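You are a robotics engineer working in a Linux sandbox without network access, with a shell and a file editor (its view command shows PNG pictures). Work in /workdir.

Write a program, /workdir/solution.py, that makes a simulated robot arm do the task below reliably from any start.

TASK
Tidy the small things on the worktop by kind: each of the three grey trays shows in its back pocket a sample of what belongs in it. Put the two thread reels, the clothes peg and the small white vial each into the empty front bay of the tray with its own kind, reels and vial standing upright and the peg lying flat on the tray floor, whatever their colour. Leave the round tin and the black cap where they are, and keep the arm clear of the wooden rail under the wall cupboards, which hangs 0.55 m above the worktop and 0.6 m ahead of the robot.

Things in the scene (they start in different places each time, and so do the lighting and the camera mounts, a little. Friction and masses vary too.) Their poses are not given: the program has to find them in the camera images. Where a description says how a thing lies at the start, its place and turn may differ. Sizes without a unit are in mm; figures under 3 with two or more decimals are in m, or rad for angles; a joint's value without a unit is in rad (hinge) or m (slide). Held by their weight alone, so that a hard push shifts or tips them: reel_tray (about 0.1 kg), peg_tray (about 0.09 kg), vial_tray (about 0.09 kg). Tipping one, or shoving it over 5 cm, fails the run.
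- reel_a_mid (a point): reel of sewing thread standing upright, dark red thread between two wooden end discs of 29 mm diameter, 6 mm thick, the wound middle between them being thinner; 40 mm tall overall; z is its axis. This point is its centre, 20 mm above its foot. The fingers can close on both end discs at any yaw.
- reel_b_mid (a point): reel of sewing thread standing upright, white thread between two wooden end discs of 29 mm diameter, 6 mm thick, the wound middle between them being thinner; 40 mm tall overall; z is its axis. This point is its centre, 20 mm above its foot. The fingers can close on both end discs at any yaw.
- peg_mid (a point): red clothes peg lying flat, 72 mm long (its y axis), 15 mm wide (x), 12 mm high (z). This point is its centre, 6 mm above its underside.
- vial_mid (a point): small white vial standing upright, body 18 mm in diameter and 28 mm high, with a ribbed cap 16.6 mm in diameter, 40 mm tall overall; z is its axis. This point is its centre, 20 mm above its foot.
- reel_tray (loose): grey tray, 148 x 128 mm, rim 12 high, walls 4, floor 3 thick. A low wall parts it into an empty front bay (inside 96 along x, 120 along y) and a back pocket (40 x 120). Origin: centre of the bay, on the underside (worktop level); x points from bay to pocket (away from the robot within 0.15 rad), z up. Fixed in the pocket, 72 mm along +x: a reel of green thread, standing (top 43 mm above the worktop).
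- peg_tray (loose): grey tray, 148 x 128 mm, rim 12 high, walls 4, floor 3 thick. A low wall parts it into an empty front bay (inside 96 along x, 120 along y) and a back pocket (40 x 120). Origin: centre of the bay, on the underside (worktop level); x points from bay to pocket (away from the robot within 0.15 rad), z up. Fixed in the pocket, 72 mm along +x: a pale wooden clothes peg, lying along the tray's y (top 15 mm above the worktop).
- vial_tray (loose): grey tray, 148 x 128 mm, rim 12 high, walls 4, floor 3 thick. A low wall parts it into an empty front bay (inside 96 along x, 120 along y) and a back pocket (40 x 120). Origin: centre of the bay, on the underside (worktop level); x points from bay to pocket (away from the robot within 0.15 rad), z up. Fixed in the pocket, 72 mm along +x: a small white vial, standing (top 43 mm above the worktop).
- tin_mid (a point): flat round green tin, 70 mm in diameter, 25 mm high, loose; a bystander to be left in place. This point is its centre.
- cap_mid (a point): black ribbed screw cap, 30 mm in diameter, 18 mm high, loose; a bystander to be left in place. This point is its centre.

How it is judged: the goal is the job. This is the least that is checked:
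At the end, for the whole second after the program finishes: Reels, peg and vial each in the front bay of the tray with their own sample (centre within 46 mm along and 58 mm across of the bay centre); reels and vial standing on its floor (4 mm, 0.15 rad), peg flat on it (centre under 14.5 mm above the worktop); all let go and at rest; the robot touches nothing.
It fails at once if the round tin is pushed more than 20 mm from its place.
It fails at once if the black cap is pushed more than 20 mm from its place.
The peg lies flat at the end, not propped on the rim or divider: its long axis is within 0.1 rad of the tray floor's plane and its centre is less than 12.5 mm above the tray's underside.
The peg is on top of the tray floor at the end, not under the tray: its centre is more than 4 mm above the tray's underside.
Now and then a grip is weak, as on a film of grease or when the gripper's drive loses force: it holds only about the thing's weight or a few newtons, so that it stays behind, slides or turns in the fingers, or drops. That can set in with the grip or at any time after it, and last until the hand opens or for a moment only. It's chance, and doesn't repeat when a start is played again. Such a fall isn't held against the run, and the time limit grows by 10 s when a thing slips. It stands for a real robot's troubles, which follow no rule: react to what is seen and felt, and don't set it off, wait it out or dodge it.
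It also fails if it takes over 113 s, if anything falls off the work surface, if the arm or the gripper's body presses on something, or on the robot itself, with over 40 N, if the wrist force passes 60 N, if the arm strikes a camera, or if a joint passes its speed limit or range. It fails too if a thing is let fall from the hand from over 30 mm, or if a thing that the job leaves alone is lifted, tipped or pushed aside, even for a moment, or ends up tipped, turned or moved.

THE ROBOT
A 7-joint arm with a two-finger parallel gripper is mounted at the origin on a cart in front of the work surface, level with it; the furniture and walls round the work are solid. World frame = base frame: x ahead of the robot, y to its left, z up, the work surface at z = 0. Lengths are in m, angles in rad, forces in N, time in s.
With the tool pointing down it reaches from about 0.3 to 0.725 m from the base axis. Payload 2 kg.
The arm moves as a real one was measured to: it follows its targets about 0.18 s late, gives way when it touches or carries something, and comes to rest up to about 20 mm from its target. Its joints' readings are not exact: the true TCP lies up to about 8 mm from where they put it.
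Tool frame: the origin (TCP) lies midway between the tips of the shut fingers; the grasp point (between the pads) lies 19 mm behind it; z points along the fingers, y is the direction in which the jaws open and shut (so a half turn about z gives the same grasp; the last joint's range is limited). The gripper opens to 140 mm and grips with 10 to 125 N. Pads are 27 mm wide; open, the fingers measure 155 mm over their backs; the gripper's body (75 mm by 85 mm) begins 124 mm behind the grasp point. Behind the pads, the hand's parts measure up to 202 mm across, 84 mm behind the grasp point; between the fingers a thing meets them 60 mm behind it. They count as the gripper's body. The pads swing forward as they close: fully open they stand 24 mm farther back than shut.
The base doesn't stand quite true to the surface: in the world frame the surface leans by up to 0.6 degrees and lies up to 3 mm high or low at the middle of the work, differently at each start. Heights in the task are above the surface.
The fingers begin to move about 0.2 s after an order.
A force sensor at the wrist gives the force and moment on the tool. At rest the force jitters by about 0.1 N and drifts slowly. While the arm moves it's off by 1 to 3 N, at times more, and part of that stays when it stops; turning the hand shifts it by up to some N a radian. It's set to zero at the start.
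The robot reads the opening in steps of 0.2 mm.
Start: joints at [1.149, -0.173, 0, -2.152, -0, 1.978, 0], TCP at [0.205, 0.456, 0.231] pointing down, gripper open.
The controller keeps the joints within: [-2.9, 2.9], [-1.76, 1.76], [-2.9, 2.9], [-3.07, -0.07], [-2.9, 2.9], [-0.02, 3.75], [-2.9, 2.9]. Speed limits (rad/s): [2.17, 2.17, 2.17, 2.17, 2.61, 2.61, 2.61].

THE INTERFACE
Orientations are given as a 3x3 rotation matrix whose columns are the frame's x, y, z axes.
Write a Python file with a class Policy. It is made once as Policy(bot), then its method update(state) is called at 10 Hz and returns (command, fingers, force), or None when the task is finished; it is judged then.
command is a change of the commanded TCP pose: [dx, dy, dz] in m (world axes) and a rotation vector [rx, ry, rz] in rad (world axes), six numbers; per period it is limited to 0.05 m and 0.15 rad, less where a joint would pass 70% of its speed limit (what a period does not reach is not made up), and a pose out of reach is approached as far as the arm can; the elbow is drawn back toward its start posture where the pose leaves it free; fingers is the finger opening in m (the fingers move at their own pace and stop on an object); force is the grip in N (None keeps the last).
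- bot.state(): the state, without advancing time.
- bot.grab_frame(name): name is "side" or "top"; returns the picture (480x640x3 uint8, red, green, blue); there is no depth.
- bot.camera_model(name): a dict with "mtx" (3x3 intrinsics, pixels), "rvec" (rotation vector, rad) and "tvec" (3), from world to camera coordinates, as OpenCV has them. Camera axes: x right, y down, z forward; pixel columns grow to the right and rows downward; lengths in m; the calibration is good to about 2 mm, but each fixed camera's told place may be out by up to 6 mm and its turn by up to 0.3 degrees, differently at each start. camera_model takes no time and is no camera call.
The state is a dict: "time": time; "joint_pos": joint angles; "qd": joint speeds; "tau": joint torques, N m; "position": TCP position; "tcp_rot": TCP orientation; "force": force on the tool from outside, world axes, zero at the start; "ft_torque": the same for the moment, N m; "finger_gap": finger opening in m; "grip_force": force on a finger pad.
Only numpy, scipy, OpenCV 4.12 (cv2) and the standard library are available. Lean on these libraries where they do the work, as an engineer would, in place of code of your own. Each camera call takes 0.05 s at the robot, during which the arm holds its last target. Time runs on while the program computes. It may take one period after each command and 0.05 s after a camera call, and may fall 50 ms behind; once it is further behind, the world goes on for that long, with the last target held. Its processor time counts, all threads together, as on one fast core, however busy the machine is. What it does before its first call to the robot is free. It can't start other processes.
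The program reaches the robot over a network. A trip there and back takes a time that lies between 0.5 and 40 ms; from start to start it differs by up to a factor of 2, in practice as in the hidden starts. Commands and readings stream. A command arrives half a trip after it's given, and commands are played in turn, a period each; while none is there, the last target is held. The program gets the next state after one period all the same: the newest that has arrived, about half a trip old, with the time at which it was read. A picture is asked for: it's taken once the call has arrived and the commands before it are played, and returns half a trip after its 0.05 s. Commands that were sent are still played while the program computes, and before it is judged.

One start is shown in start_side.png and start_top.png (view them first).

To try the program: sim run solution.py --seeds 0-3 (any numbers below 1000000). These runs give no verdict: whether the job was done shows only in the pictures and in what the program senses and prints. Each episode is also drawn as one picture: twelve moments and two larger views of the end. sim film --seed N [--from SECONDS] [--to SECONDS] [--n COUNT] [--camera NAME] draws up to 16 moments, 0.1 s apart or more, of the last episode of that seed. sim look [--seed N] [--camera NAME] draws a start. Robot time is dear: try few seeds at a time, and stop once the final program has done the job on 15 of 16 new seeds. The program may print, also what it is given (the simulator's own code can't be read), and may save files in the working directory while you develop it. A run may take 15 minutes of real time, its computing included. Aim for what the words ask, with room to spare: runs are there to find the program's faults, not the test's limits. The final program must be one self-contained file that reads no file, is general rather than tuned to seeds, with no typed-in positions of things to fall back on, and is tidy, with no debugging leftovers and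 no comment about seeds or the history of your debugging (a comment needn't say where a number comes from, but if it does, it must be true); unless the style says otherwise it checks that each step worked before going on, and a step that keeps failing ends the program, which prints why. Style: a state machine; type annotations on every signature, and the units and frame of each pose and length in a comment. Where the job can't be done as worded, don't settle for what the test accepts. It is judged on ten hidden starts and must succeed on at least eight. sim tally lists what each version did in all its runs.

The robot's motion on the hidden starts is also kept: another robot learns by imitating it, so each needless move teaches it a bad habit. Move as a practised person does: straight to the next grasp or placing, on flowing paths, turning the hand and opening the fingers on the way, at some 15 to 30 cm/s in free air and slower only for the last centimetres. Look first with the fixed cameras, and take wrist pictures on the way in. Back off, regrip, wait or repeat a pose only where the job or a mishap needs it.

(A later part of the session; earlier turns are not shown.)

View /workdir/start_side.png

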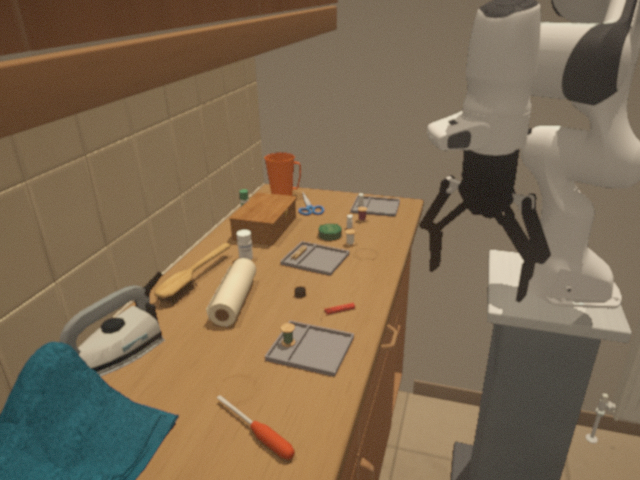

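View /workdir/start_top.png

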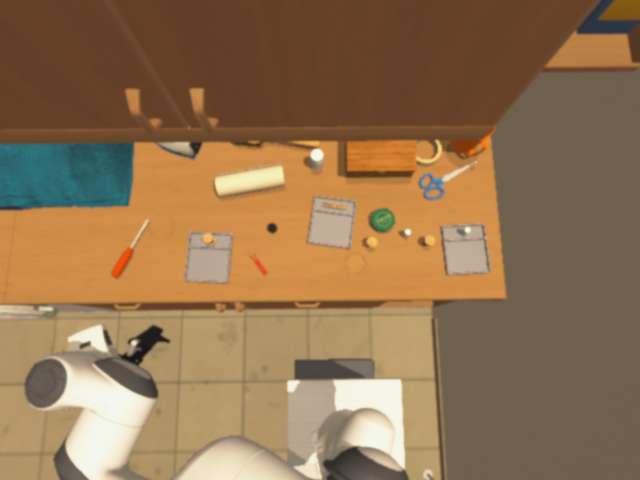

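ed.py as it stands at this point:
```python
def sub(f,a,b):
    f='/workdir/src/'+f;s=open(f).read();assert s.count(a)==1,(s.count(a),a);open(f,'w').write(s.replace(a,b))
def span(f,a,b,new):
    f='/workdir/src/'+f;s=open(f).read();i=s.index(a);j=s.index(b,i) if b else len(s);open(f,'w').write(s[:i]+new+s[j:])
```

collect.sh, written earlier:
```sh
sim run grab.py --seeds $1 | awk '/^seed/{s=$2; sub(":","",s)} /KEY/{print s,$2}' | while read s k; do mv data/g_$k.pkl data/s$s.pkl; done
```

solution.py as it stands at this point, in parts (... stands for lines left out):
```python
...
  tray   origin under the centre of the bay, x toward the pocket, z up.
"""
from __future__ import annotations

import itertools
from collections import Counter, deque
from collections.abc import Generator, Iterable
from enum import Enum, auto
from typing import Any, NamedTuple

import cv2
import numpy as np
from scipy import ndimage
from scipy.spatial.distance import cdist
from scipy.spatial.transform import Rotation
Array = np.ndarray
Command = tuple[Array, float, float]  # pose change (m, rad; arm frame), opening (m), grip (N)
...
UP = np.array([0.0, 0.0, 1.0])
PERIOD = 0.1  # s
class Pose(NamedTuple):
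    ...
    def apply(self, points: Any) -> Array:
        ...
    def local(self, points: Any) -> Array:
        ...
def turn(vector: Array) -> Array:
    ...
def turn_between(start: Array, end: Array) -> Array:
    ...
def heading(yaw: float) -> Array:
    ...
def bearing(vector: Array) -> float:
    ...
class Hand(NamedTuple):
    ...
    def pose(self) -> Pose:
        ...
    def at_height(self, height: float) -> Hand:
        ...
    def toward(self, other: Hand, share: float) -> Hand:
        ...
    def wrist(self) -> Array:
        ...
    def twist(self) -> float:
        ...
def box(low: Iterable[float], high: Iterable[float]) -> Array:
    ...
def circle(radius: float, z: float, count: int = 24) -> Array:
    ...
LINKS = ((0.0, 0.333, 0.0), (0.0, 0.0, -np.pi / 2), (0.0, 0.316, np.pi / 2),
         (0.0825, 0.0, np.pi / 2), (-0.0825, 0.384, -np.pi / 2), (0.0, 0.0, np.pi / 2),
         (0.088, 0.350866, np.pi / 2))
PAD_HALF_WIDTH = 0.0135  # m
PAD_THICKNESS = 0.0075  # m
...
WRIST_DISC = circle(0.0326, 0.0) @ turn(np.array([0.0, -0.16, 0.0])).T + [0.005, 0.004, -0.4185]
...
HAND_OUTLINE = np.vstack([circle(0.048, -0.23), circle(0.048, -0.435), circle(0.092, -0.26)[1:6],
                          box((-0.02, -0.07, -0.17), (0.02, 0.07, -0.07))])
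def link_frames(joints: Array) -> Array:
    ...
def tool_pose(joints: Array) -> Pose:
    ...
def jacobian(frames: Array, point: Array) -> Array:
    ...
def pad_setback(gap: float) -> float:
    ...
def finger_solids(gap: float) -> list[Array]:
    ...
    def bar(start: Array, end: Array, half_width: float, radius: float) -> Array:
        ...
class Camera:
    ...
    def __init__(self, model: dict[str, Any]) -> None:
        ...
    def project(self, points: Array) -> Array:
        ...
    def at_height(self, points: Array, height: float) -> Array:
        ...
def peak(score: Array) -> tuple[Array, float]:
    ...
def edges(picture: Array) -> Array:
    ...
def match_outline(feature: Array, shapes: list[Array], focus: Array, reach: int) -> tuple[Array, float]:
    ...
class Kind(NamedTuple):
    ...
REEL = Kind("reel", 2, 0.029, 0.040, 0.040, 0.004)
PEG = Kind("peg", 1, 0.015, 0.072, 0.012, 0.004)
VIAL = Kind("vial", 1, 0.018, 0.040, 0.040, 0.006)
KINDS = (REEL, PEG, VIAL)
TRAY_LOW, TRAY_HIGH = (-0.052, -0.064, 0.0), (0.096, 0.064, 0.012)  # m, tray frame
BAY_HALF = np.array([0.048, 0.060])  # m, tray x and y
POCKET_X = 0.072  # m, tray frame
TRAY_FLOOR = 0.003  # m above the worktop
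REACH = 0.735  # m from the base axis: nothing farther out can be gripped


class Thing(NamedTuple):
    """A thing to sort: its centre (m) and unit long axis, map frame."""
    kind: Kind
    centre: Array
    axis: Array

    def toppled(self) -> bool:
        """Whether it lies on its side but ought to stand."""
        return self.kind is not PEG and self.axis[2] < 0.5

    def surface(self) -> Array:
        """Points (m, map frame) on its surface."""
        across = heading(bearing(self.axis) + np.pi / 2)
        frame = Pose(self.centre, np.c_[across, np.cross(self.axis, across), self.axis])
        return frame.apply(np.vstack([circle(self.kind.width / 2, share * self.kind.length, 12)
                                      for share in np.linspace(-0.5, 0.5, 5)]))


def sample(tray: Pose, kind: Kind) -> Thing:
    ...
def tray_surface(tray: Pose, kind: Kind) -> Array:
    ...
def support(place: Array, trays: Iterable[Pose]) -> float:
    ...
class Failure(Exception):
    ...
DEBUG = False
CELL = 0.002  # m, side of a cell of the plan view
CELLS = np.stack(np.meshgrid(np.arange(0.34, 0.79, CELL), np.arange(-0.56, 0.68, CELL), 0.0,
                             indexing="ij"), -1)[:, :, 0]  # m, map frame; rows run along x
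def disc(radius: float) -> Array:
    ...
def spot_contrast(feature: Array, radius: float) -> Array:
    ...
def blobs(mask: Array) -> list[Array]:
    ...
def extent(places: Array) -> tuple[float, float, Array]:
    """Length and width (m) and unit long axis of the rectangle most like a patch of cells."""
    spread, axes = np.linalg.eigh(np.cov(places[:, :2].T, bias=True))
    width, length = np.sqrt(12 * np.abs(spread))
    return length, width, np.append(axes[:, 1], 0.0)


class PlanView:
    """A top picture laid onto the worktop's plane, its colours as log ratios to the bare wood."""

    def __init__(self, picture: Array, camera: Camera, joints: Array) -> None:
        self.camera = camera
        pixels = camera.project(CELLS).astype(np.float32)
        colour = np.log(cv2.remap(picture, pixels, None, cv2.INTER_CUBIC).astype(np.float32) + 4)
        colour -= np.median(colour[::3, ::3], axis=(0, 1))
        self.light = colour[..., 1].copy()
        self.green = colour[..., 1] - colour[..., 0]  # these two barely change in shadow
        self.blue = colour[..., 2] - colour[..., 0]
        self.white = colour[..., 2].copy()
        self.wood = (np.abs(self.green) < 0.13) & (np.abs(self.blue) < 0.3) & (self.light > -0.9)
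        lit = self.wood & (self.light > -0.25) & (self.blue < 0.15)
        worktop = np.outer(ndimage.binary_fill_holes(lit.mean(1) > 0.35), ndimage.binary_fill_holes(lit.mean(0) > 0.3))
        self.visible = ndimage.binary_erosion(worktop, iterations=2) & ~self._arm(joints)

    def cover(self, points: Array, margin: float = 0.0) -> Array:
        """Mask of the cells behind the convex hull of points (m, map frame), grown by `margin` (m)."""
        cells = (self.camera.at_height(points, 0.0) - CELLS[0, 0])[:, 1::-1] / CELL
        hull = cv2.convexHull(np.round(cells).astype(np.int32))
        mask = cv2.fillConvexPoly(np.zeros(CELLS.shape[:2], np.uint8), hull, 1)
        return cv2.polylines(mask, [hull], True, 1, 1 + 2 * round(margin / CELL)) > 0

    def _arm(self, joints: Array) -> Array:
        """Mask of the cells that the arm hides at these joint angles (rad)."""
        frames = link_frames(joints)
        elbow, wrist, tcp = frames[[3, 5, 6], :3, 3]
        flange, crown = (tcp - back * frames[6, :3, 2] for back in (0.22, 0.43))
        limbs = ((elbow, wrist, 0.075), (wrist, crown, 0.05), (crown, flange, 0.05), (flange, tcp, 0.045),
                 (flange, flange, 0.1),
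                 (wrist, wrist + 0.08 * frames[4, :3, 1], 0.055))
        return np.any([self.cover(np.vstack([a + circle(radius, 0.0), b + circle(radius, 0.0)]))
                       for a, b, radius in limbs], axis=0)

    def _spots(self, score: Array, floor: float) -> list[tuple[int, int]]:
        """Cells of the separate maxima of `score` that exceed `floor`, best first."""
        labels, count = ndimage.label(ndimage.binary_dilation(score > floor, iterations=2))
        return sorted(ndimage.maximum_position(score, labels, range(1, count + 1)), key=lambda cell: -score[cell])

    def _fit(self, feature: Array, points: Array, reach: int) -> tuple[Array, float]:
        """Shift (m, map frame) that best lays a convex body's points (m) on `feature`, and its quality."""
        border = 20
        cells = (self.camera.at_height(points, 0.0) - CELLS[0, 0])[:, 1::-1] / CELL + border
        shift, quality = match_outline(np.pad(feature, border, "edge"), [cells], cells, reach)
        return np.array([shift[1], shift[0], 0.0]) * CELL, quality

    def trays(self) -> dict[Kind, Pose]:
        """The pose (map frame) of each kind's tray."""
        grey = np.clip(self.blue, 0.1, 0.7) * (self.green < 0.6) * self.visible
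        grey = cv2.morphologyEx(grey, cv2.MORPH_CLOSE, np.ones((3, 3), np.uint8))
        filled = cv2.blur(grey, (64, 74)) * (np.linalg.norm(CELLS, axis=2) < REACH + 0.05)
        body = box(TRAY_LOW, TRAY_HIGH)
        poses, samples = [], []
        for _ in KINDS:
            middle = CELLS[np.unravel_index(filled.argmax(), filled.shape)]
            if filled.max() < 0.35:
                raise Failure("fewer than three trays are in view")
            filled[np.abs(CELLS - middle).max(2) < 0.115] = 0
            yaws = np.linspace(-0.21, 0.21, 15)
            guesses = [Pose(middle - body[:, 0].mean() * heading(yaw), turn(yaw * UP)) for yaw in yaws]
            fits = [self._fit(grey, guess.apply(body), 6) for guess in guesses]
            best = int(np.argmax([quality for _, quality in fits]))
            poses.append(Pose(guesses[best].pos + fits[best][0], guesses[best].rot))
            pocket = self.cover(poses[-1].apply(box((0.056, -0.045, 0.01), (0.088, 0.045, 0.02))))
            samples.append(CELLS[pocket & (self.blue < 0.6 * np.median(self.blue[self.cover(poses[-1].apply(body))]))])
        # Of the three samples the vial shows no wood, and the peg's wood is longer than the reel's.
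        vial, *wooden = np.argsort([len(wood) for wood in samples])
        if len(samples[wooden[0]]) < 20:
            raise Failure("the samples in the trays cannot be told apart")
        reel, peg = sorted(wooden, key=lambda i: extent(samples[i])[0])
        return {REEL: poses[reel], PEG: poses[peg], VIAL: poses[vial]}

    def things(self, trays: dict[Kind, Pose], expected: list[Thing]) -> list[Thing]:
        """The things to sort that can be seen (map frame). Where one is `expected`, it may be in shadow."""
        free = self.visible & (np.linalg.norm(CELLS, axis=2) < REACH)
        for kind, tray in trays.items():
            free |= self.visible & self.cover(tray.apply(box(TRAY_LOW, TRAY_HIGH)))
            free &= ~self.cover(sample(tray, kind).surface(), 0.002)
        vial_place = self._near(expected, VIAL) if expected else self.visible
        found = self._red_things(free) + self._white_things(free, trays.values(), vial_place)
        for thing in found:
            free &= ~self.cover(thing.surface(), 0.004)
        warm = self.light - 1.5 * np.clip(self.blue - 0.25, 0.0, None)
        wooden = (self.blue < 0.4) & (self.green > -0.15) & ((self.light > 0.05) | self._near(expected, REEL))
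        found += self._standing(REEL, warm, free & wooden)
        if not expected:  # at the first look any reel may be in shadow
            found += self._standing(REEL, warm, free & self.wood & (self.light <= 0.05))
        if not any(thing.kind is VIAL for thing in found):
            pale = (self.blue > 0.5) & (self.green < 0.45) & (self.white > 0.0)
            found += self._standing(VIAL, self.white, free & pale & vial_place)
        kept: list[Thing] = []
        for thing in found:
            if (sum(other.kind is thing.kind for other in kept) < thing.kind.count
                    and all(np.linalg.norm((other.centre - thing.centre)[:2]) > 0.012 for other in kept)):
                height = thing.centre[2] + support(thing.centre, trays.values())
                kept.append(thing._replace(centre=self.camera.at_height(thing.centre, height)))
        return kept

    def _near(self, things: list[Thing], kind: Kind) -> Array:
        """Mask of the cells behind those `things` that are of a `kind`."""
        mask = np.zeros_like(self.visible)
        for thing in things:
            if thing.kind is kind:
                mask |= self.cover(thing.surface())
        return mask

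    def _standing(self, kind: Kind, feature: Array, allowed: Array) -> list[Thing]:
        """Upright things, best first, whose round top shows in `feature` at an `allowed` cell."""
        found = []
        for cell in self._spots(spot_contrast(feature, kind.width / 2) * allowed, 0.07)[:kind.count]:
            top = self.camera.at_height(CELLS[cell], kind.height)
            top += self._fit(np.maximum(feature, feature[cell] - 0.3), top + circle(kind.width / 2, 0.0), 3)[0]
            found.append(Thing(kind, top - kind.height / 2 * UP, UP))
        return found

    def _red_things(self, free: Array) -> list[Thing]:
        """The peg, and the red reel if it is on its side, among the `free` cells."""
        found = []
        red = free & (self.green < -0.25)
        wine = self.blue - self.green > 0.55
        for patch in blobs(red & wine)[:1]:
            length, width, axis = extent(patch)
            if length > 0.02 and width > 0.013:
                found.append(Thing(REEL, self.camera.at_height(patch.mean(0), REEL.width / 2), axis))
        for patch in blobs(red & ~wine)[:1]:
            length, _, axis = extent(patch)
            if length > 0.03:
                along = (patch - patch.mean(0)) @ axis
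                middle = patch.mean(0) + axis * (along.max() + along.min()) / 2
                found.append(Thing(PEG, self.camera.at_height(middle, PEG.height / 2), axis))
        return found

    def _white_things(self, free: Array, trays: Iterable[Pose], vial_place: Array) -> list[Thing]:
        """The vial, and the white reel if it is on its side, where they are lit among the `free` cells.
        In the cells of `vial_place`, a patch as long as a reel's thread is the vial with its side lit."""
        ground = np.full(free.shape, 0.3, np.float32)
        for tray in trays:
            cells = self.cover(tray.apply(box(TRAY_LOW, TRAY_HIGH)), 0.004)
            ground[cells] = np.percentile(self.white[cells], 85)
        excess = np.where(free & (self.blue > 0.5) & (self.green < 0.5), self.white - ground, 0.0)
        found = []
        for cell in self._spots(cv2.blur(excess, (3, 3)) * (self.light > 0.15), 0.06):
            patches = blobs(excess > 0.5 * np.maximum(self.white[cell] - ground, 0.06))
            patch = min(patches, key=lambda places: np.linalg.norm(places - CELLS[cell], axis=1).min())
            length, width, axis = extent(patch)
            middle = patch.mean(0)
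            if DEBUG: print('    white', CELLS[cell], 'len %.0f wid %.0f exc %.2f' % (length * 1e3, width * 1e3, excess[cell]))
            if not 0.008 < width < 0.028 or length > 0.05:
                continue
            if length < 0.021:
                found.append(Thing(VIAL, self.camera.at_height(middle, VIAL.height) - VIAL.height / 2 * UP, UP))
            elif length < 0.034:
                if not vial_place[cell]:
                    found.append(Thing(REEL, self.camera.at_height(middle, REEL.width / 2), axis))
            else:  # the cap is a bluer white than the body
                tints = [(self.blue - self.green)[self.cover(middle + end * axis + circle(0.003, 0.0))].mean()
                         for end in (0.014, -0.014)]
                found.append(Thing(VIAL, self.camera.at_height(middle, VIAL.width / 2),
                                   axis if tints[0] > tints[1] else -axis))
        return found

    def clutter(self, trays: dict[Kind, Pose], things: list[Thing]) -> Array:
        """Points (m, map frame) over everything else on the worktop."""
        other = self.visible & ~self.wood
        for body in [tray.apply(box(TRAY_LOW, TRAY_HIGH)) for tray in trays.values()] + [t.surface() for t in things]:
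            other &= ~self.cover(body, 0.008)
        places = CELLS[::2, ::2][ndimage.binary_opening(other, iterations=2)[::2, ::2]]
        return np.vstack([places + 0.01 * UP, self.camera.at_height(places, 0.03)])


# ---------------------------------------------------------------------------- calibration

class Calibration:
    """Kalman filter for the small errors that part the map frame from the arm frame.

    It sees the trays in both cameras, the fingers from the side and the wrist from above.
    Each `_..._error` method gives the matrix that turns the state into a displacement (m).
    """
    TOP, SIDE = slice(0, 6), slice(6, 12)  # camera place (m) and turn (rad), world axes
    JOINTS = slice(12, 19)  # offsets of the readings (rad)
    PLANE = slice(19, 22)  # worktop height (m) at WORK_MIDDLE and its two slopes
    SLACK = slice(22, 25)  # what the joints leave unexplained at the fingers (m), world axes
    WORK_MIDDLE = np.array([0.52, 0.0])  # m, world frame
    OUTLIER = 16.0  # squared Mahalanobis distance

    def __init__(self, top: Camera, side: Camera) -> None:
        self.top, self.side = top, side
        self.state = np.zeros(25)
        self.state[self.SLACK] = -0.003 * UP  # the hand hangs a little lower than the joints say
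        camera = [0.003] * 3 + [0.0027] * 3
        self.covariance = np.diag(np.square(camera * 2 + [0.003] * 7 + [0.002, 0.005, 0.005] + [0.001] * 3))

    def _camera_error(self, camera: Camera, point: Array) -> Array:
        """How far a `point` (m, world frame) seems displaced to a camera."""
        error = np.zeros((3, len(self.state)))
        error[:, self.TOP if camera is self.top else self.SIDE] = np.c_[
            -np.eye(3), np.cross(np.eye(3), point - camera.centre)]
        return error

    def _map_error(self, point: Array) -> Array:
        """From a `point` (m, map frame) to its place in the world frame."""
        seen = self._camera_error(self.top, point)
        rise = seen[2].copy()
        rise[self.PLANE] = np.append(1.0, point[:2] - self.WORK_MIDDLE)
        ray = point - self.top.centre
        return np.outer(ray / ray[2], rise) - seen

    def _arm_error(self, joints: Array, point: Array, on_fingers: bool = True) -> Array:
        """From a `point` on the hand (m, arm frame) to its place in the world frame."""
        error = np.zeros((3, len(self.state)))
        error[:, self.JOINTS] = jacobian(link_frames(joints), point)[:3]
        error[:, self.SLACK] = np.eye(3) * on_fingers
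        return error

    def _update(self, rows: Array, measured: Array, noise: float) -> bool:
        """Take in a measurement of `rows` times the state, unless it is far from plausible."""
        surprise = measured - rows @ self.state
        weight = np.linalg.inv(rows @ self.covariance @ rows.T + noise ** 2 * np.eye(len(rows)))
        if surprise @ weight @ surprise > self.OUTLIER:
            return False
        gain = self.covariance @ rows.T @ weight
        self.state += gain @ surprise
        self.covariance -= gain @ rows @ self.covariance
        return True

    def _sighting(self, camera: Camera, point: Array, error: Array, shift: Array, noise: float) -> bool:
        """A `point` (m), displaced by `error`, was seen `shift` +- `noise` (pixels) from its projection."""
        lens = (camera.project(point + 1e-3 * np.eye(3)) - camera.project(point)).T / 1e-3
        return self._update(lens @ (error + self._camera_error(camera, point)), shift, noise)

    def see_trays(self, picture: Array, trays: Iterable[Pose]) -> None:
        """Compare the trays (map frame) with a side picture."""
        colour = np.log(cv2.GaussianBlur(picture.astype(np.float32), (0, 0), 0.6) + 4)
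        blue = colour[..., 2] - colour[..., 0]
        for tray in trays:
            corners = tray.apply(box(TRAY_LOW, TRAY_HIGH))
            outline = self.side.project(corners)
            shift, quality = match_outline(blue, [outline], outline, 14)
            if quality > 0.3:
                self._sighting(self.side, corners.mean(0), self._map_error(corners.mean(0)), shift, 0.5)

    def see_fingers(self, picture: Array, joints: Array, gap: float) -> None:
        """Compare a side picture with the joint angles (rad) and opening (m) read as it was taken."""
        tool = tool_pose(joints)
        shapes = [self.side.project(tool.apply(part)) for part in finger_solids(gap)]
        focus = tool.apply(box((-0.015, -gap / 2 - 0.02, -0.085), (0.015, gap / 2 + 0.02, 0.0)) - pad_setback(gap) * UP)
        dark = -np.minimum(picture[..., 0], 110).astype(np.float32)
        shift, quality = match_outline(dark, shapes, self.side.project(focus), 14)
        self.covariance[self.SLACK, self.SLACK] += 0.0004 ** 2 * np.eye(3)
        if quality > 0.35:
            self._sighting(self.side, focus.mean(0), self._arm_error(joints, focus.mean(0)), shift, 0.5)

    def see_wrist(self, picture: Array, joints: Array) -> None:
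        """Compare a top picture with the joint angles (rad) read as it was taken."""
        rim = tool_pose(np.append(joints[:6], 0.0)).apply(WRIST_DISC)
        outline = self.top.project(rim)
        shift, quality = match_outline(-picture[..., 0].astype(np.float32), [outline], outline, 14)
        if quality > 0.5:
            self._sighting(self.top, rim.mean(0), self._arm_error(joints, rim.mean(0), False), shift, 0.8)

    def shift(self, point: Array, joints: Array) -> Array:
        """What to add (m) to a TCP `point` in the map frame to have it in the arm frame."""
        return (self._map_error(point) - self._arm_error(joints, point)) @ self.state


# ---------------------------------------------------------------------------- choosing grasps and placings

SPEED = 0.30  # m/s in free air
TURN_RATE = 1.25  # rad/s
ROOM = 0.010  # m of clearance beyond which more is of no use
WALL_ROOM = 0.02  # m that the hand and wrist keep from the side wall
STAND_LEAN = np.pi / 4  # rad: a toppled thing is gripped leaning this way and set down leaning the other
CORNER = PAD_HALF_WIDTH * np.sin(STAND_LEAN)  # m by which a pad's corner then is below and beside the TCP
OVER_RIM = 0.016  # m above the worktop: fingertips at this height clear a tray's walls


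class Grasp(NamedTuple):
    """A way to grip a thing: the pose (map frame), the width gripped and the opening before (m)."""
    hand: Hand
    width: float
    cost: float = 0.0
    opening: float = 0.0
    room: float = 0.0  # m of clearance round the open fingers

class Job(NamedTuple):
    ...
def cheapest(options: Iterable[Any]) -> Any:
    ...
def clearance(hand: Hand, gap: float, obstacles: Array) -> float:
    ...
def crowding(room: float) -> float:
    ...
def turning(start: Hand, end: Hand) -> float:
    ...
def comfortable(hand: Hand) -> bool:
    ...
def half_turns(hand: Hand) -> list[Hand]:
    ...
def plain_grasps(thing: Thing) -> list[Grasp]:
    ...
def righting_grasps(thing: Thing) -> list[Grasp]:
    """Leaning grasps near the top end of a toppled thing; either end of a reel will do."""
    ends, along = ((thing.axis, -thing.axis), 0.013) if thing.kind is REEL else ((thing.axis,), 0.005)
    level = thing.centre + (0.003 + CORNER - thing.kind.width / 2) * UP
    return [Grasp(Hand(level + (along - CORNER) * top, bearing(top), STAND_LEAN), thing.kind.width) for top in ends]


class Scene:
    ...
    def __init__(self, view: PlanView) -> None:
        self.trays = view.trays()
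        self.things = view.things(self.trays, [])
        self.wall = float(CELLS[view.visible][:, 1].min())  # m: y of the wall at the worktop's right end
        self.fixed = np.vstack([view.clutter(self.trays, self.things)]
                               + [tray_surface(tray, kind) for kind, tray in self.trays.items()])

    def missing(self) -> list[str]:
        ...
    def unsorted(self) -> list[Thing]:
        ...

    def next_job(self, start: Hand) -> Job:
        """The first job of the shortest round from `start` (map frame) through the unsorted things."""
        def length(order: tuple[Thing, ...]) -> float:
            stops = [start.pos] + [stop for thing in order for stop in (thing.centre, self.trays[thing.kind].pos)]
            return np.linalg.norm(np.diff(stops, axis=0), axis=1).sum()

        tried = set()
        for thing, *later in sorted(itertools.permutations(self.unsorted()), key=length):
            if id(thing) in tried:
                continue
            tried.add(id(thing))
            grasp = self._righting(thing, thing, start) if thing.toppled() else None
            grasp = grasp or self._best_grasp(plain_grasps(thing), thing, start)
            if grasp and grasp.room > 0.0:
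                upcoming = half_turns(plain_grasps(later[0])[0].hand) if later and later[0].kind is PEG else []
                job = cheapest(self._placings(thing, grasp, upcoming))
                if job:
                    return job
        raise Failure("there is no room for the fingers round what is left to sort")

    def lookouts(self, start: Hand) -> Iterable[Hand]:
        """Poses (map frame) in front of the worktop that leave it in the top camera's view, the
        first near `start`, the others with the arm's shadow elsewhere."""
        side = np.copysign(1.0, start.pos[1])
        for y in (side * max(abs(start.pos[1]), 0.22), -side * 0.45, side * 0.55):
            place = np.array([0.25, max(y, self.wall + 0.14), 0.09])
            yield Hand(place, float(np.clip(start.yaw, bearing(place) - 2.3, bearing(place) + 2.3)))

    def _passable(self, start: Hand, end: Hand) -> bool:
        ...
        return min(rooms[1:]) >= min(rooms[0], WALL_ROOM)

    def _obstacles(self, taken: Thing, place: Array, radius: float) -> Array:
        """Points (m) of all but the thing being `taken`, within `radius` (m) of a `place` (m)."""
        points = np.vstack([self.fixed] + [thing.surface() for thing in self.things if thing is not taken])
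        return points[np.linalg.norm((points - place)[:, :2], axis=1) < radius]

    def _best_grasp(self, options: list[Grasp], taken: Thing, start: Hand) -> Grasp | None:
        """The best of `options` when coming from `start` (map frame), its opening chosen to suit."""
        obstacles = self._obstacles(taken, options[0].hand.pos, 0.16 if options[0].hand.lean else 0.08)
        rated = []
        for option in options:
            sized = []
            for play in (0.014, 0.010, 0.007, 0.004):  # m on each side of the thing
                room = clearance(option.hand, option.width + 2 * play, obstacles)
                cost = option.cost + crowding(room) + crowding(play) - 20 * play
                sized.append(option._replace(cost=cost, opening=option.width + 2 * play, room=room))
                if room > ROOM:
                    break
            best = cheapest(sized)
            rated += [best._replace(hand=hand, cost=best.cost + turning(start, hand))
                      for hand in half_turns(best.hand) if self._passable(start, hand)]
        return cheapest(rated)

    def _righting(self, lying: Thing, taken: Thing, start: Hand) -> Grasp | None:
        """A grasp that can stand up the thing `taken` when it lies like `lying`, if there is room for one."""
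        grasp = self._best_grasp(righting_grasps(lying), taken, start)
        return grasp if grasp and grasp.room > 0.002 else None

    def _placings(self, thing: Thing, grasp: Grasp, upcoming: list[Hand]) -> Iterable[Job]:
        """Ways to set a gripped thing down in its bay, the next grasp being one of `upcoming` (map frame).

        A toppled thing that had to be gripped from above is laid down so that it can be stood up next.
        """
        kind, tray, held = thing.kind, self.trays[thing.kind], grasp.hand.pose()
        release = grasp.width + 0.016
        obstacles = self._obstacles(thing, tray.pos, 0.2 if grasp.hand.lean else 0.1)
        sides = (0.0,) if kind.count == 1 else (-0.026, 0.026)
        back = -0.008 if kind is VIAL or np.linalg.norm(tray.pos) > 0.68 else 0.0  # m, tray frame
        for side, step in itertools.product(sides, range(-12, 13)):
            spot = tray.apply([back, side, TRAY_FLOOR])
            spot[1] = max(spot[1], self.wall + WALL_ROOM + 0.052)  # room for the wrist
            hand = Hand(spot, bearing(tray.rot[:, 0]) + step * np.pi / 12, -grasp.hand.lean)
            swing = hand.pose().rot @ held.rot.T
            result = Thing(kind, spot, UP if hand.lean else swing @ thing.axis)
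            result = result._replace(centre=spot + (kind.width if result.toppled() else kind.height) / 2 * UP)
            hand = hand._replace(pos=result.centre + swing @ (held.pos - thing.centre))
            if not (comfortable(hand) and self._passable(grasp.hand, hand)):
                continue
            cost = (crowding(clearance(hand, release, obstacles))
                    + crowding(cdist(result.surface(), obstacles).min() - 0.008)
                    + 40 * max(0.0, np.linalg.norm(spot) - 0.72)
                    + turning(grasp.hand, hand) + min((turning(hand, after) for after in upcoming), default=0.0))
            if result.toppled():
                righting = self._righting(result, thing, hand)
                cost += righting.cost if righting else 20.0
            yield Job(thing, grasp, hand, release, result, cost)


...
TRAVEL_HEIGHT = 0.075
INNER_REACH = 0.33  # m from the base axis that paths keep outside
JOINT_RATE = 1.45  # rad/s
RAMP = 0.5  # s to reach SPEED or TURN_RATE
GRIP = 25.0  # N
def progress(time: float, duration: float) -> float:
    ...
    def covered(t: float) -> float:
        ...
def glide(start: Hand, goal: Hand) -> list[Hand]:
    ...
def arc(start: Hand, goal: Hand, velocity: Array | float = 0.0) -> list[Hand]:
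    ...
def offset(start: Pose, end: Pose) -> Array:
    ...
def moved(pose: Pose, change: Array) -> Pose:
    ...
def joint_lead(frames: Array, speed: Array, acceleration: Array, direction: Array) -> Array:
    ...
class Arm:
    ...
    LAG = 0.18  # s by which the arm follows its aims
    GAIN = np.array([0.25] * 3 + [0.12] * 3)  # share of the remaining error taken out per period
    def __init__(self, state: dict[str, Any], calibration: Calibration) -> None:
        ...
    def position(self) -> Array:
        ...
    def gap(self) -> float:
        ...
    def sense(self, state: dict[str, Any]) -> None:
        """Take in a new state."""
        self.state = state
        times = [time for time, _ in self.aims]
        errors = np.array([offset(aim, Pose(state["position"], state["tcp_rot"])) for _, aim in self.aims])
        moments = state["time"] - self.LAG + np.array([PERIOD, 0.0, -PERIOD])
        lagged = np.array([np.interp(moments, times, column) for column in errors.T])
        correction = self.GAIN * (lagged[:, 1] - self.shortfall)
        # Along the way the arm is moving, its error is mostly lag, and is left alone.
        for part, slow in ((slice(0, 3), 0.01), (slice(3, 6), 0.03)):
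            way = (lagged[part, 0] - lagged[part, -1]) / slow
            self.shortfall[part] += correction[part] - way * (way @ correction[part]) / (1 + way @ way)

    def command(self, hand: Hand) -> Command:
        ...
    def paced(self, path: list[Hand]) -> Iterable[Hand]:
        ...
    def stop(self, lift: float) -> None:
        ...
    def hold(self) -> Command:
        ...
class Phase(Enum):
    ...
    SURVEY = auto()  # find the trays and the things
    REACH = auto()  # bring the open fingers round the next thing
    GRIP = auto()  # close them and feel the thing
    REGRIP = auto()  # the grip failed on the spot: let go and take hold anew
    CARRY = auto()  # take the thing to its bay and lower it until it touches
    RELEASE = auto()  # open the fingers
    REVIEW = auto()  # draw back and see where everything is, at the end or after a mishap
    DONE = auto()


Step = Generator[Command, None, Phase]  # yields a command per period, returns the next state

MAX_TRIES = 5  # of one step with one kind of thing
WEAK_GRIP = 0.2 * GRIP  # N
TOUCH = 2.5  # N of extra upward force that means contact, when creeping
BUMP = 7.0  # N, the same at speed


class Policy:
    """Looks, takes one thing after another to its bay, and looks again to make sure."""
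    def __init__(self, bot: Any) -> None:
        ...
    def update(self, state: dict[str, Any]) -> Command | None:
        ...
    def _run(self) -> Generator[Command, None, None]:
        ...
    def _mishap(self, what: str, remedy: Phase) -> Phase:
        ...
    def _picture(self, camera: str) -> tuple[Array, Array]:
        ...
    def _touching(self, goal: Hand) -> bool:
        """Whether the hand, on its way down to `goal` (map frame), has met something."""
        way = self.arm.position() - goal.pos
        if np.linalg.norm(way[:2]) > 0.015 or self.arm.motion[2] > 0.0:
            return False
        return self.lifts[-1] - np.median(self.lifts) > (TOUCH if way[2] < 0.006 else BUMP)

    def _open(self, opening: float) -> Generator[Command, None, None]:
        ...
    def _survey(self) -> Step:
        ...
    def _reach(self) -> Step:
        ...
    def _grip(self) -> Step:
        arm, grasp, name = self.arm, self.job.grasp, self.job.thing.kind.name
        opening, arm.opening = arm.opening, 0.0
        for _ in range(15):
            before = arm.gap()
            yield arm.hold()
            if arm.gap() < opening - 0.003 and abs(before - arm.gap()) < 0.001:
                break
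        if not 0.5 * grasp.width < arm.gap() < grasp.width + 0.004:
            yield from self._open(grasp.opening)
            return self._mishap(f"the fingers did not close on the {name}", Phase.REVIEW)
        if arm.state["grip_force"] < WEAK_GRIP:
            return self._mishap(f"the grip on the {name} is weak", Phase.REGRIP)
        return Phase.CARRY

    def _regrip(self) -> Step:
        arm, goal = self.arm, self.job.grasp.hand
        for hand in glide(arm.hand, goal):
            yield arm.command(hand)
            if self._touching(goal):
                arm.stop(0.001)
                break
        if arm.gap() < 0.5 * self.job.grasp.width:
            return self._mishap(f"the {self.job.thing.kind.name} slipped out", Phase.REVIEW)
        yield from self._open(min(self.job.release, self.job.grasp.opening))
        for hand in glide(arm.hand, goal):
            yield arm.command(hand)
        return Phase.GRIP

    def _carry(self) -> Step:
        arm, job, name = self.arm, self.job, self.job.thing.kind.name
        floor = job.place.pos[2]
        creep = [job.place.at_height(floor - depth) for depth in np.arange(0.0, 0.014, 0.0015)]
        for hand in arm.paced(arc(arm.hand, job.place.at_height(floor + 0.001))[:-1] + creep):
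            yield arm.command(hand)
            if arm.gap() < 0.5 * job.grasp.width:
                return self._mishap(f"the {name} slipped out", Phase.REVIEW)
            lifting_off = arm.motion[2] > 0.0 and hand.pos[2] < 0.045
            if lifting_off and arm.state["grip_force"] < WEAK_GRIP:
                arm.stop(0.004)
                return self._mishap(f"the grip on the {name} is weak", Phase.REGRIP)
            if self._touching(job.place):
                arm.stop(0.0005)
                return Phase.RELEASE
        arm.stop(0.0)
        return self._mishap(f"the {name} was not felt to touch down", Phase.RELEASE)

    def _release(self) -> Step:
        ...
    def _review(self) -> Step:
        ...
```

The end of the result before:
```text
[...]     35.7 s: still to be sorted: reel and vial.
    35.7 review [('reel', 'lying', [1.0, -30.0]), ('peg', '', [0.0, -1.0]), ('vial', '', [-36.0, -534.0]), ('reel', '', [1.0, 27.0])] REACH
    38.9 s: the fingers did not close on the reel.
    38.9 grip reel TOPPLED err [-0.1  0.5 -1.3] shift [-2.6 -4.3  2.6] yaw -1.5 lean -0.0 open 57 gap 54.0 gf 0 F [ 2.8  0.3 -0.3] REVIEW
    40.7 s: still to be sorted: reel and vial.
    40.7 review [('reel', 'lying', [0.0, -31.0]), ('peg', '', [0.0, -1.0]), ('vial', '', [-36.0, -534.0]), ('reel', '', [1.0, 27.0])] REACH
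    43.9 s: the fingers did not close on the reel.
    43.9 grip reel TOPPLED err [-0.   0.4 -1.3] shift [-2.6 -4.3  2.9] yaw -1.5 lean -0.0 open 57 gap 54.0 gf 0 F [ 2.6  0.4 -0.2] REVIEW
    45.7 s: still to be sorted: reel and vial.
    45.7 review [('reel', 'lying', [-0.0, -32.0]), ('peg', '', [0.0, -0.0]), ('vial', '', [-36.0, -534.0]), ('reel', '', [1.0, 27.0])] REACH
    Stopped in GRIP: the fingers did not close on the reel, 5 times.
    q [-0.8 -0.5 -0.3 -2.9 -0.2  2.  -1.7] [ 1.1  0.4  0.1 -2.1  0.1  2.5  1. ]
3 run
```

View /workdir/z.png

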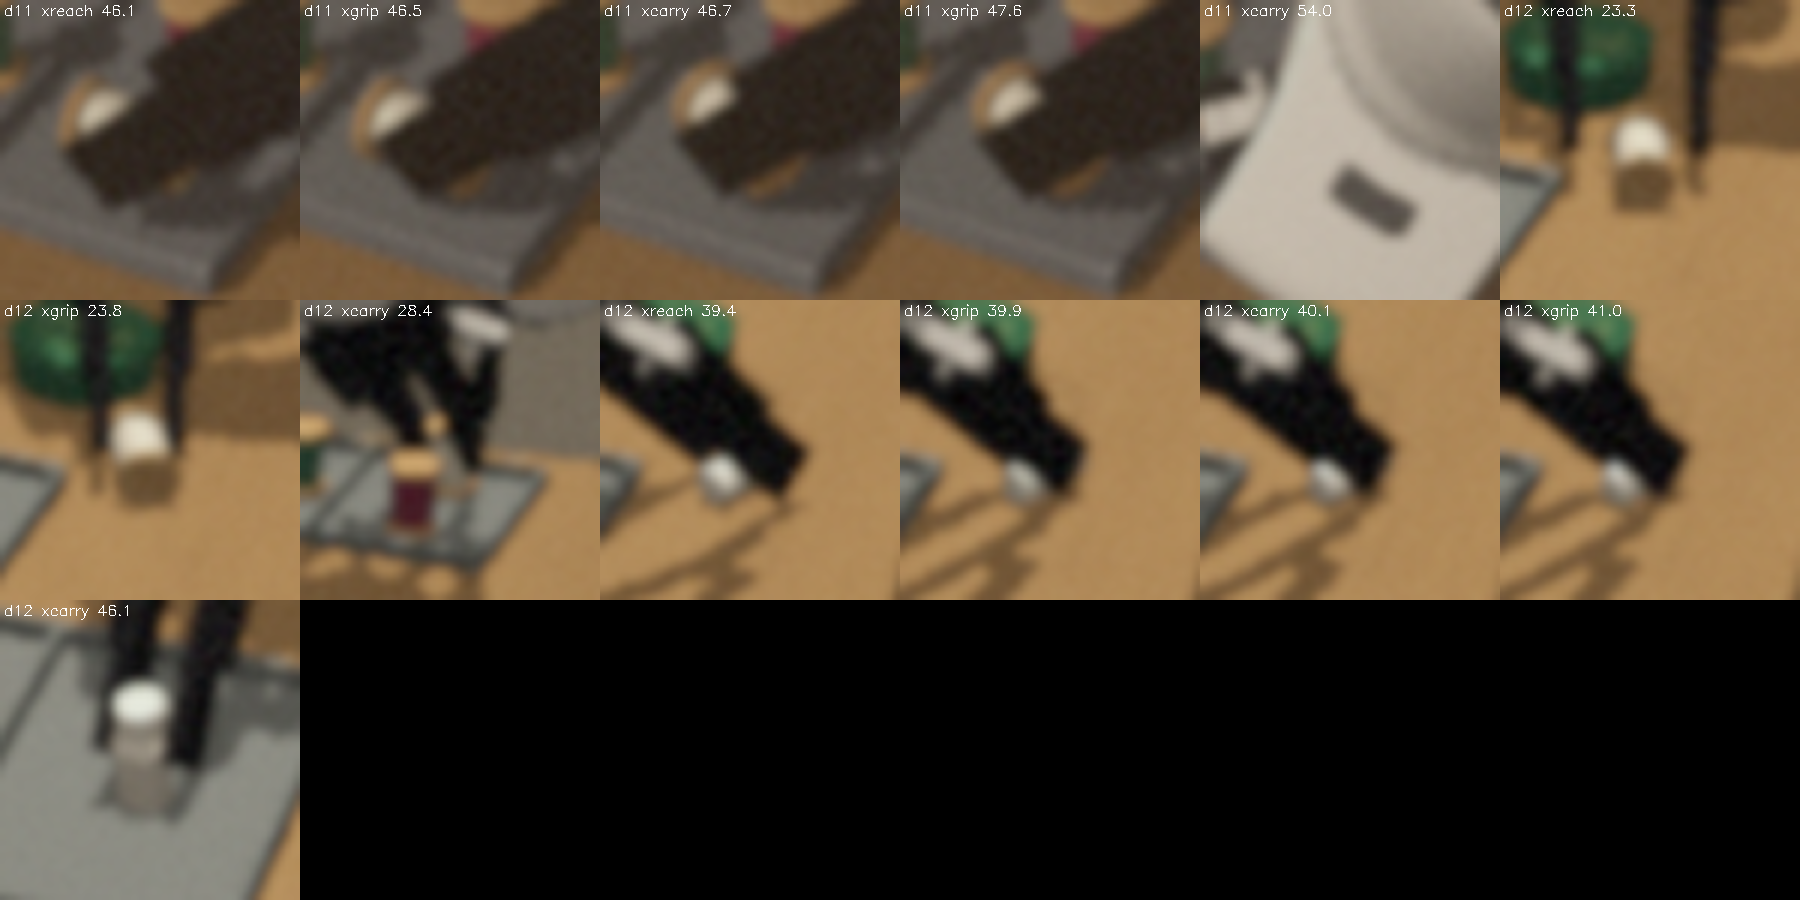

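```bash
cd /workdir; python3 - <<'E'
from ed import *
sub('b_see.py','''        worktop = np.outer(ndimage.binary_fill_holes(lit.mean(1) > 0.35), ndimage.binary_fill_holes(lit.mean(0) > 0.3))''','''        worktop = np.outer(ndimage.binary_fill_holes(lit.mean(1) > 0.35),
                           ndimage.binary_fill_holes(self.wood.mean(0) > 0.35))''')
sub('f_pol.py','not 0.5 * grasp.width < arm.gap()','not EMPTY < arm.gap()');sub('f_pol.py','0.5 * self.job.grasp.width','EMPTY');sub('f_pol.py','0.5 * job.grasp.width','EMPTY')
sub('f_pol.py','WEAK_GRIP = ','EMPTY = 0.007  # m: fingers closer than this hold nothing\nWEAK_GRIP = ')
sub('f_pol.py','''        return self.lifts[-1] - np.median(self.lifts) > (TOUCH if way[2] < 0.006 else BUMP)''','''        *_, before, now = np.array(self.lifts) - np.median(self.lifts)
        return bool(now > TOUCH if way[2] < 0.006 else now > BUMP and before > TOUCH)''')
sub('e_arm.py','''/ (1 + way @ way)
''','''/ (1 + way @ way)
        self.shortfall[:3] = np.clip(self.shortfall[:3], -0.03, 0.03)  # never wind up against an obstacle
''')
sub('d_plan.py','((thing.axis,), 0.005)','((thing.axis,), 0.007)');sub('d_plan.py','-thing.axis), 0.013)','-thing.axis), 0.014)')
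span('d_plan.py','        tried = set()','    def lookouts','''        rounds = sorted(itertools.permutations(self.unsorted()), key=lambda order: (not order[0].toppled(), length(order)))
        for thing, *later in {id(order[0]): order for order in reversed(rounds)}.values() if False else rounds:
            upcoming = half_turns(plain_grasps(later[0])[0].hand) if later and later[0].kind is PEG else []
            righting = self._righting(thing, thing, start) if thing.toppled() else None
            job = righting and cheapest(self._placings(thing, righting, self._bay_spots(thing.kind), upcoming))
            if not job and (grasp := self._best_grasp(plain_grasps(thing), thing, start, -0.001)):
                spots = self._open_spots(thing) if thing.toppled() else self._bay_spots(thing.kind)
                job = cheapest(self._placings(thing, grasp, spots, upcoming))
            if job:
                return job
        raise Failure("there is no room for the hand at what is left to sort")

'''.replace('{id(order[0]): order for order in reversed(rounds)}.values() if False else ',''))
sub('d_plan.py','''through the unsorted things."""''','''through the unsorted things.

        A toppled thing comes first. If it cannot be stood up from where it lies, the job is to lay
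        it where it can.
        """''')
sub('d_plan.py','taken: Thing, start: Hand) -> Grasp | None:\n        """The best of `options` when coming from `start` (map frame), its opening chosen to suit."""','taken: Thing, start: Hand, least_room: float) -> Grasp | None:\n        """The best of `options` with `least_room` (m), coming from `start` (map frame), its opening chosen to suit."""')
sub('d_plan.py','''                sized.append(option._replace(cost=cost, opening=option.width + 2 * play, room=room))
''','''                if room > least_room:
                    sized.append(option._replace(cost=cost, opening=option.width + 2 * play))
''')
span('d_plan.py','            best = cheapest(sized)','    def _righting','''            if best := cheapest(sized):
                rated += [best._replace(hand=hand, cost=best.cost + turning(start, hand))
                          for hand in half_turns(best.hand) if self._passable(start, hand)]
        return cheapest(rated)

''')
sub('d_plan.py','    room: float = 0.0  # m of clearance round the open fingers\n','')
span('d_plan.py','        grasp = self._best_grasp(righting_grasps','            hand = Hand(spot, bearing','''        return self._best_grasp(righting_grasps(lying), taken, start, 0.002)

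    def _bay_spots(self, kind: Kind) -> Array:
        """The places (m, map frame) on a bay's floor for the things of its kind."""
        tray = self.trays[kind]
        nearer = 0.008 if kind is VIAL or np.linalg.norm(tray.pos) > 0.68 else 0.0
        spots = tray.apply([(-nearer, y, TRAY_FLOOR) for y in ((0.0,) if kind.count == 1 else (-0.026, 0.026))])
        spots[:, 1] += max(0.0, self.wall + WALL_ROOM + 0.05 - spots[:, 1].min())  # room for the wrist
        return spots

    def _open_spots(self, thing: Thing) -> list[Array]:
        """A few places (m, map frame) with room round them, near the way from a thing to its tray."""
        grid = CELLS[::8, ::8].reshape(-1, 3)
        grid = grid[(grid[:, 0] > self.front + 0.06) & (grid[:, 1] > self.wall + 0.1) & (np.hypot(*grid.T[:2]) < 0.65)]
        room = cdist(grid[:, :2], self._obstacles(thing, thing.centre, 2.0)[:, :2]).min(1)
        way = cdist(grid, [thing.centre, self.trays[thing.kind].pos]) @ [1.2, 1.0]
        spots: list[Array] = []
        for spot in grid[np.argsort(way + 50 * np.maximum(0.05 - room, 0.0))[:100]]:
            if len(spots) < 3 and all(np.linalg.norm(spot - other) > 0.1 for other in spots):
                spots.append(spot + support(spot, self.trays.values()) * UP)
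        return spots

    def _placings(self, thing: Thing, grasp: Grasp, spots: Iterable[Array], upcoming: list[Hand]) -> Iterable[Job]:
        """Ways to set a gripped thing down on `spots` (m), the next grasp being one of `upcoming` (map frame)."""
        kind, tray, held = thing.kind, self.trays[thing.kind], grasp.hand.pose()
        release = grasp.width + 0.016
        for spot, step in itertools.product(spots, range(-12, 13)):
''')
sub('d_plan.py','''            cost = (crowding(clearance(hand, release''','''            obstacles = self._obstacles(thing, spot, 0.16 if hand.lean else 0.08)
            cost = (crowding(clearance(hand, release''')
sub('d_plan.py','obstacles).min() - 0.008','obstacles).min(initial=1.0) - 0.008')
sub('d_plan.py','''        self.wall = float(CELLS[view.visible][:, 1].min())  # m: y of the wall at the worktop's right end
''','''        # m, map frame: x of the worktop's front edge, and y of the wall at its right end
        self.front, self.wall, _ = CELLS[view.visible].min(0)
''')
# cache the surfaces
sub('b_see.py','''class Thing(NamedTuple):''','''@dataclass(frozen=True, eq=False)
class Thing:''')
sub('b_see.py','    def surface(self)','    @cached_property\n    def surface(self)')
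sub('b_see.py','thing._replace(centre=','replace(thing, centre=');sub('d_plan.py','result._replace(centre=','replace(result, centre=')
sub('a_geom.py','from enum import Enum, auto\n','from dataclasses import dataclass, replace\nfrom enum import Enum, auto\nfrom functools import cached_property\n')
E
sed -i 's/\.surface()/.surface/g' src/*.py det.py; cat src/*.py > solution.py
sed -i 's/range(4)/range(1)/;/print(st,/d' grab.py; bash collect.sh 32-79
python3 det.py $(seq -f s%g 32 79)
cat > mc.py <<'E'
import pickle,sys,time
from solution import *
from multiprocessing import Pool
np.set_printoptions(suppress=True,linewidth=200,precision=2)
Q0=np.array([1.149,-.173,0,-2.152,0,1.978,0])
def ik(q,h):
    for _ in range(2):
        F=link_frames(q);J=jacobian(F,F[6,:3,3]);P=np.linalg.pinv(J);n=np.zeros(7);n[2]=-.1*q[2];q=q+P@offset(tool_pose(q),h.pose())+n-P@J@n
    return q
def one(s):
    L=pickle.load(open('data/s%d.pkl'%s,'rb'));sc=Scene(PlanView(L['top'][0],Camera(L['top_m']),L['st']['joint_pos']));T0=sc.things;rng=np.random.default_rng(s);out=[]
    for trial in range(13):
        sc.things=list(T0);h=Hand(L['st']['position'],1.149);k=rng.integers(4) if trial else -1;q=Q0;Q=[];W=[];n=0;res='ok';rail=0
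        def go(g):
            nonlocal h,q,rail
            for x in arc(h,g):
                q=ik(q,x);Q.append(q);F=link_frames(q);P=x.pose().apply(HAND_OUTLINE);W.append(min(P[:,1].min(),F[5,1,3]-.075,F[3,1,3]-.09)-sc.wall)
                rail=max(rail,P[P[:,0]>.57,2].max(initial=0))
            h=g
        try:
            while sc.unsorted():
                j=sc.next_job(h);go(j.grasp.hand);r=j.result
                if n==k:
                    for _ in range(100):
                        p=j.thing.centre+rng.random()*(r.centre-j.thing.centre)+rng.normal(0,.02,3);kd=r.kind;p[2]=min(kd.width,kd.height)/2+support(p,sc.trays.values());d=Thing(kd,p,heading(rng.random()*6.28))
                        if p[0]>.39 and cdist(d.surface,sc._obstacles(j.thing,p,.1)).min(initial=1)>.004:break
                    r=d;go(next(iter(sc.lookouts(h))))
                else:go(j.place)
                sc.things=[r if x is j.thing else x for x in sc.things];n+=1
                if n>8:res='loop';break
        except Failure:res='fail'
        Q=np.array(Q);out.append((res,n,Q.min(0),Q.max(0),min(W),rail,trial,s,(d.kind.name,d.centre) if trial else 0))
    return out
R=sum(Pool(4).map(one,range(80)),[])
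print(Counter((r[0],r[1]) for r in R))
for X in([r for r in R if r[6]==0],R):print(np.min([r[2] for r in X],0),np.max([r[3] for r in X],0),'wall',np.sort([r[4] for r in X])[:5]*1e3,'rail',max(r[5] for r in X))
for r in R:
    if r[0]!='ok':print(r[0],r[6:])
E
OMP_NUM_THREADS=1 OPENBLAS_NUM_THREADS=1 python3 mc.py
```

```text
Counter({('ok', 5): 459, ('ok', 6): 452, ('ok', 4): 102, ('loop', 9): 11, ('fail', 4): 6, ('fail', 5): 5, ('fail', 3): 4, ('ok', 7): 1})
[-0.77 -0.62 -0.43 -2.86 -0.24  1.99 -2.21] [ 1.15  0.75  0.27 -1.39  0.13  2.64  2.21] wall [20.18 21.45 21.73 22.02 22.35] rail 0.5204551058075908
[-1634.89  -919.98  -120.05   -55.24  -981.48   -30.3   -324.96] [ 133.8    81.47  236.64 1582.66  276.46  656.92   81.56] wall [-245.64  -32.08   17.3    17.8    20.18] rail 0.5204551058075908
loop (6, 6, ('vial', array([0.43, 0.15, 0.01])))
loop (12, 6, ('vial', array([0.44, 0.16, 0.01])))
fail (6, 7, ('reel', array([ 0.49, -0.31,  0.02])))
loop (4, 12, ('reel', array([ 0.54, -0.39,  0.02])))
loop (1, 34, ('vial', array([0.48, 0.02, 0.01])))
loop (6, 34, ('vial', array([ 0.43, -0.12,  0.01])))
loop (10, 48, ('vial', array([ 0.58, -0.23,  0.01])))
loop (6, 49, ('reel', array([0.51, 0.03, 0.01])))
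loop (7, 49, ('reel', array([0.45, 0.01, 0.01])))
loop (8, 49, ('reel', array([0.46, 0.14, 0.02])))
loop (11, 49, ('reel', array([0.47, 0.1 , 0.02])))
fail (3, 58, ('vial', array([ 0.46, -0.37,  0.01])))
loop (2, 59, ('vial', array([ 0.52, -0.27,  0.01])))
fail (0, 70, 0)
fail (1, 70, ('peg', array([ 0.55, -0.03,  0.01])))
fail (2, 70, ('reel', array([ 0.5 , -0.06,  0.01])))
fail (3, 70, ('vial', array([ 0.44, -0.33,  0.01])))
fail (4, 70, ('vial', array([ 0.45, -0.28,  0.01])))
fail (5, 70, ('vial', array([ 0.45, -0.28,  0.01])))
fail (6, 70, ('reel', array([0.52, 0.14, 0.02])))
fail (7, 70, ('vial', array([ 0.41, -0.28,  0.01])))
fail (8, 70, ('peg', array([0.52, 0.33, 0.01])))
fail (9, 70, ('peg', array([0.52, 0.33, 0.01])))
fail (10, 70, ('vial', array([ 0.43, -0.26,  0.01])))
fail (11, 70, ('peg', array([ 0.62, -0.17,  0.01])))
fail (12, 70, ('reel', array([ 0.46, -0.12,  0.01])))
Traceback (most recent call last):
  File "/workdir/det.py", line 13, in <module>
    r.append('%s o%.0f r%.0f z%.0f y%.1f>%.1f c%.1f t%.0f'%(j.thing.kind.name,j.grasp.opening*1e3,min(99,j.grasp.room*1e3),j.grasp.hand.pos[2]*1e3,j.grasp.hand.yaw,h.yaw,j.cost,t*1e3))
                                                                                                         ^^^^^^^^^^^^
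AttributeError: 'Grasp' object has no attribute 'room'
```

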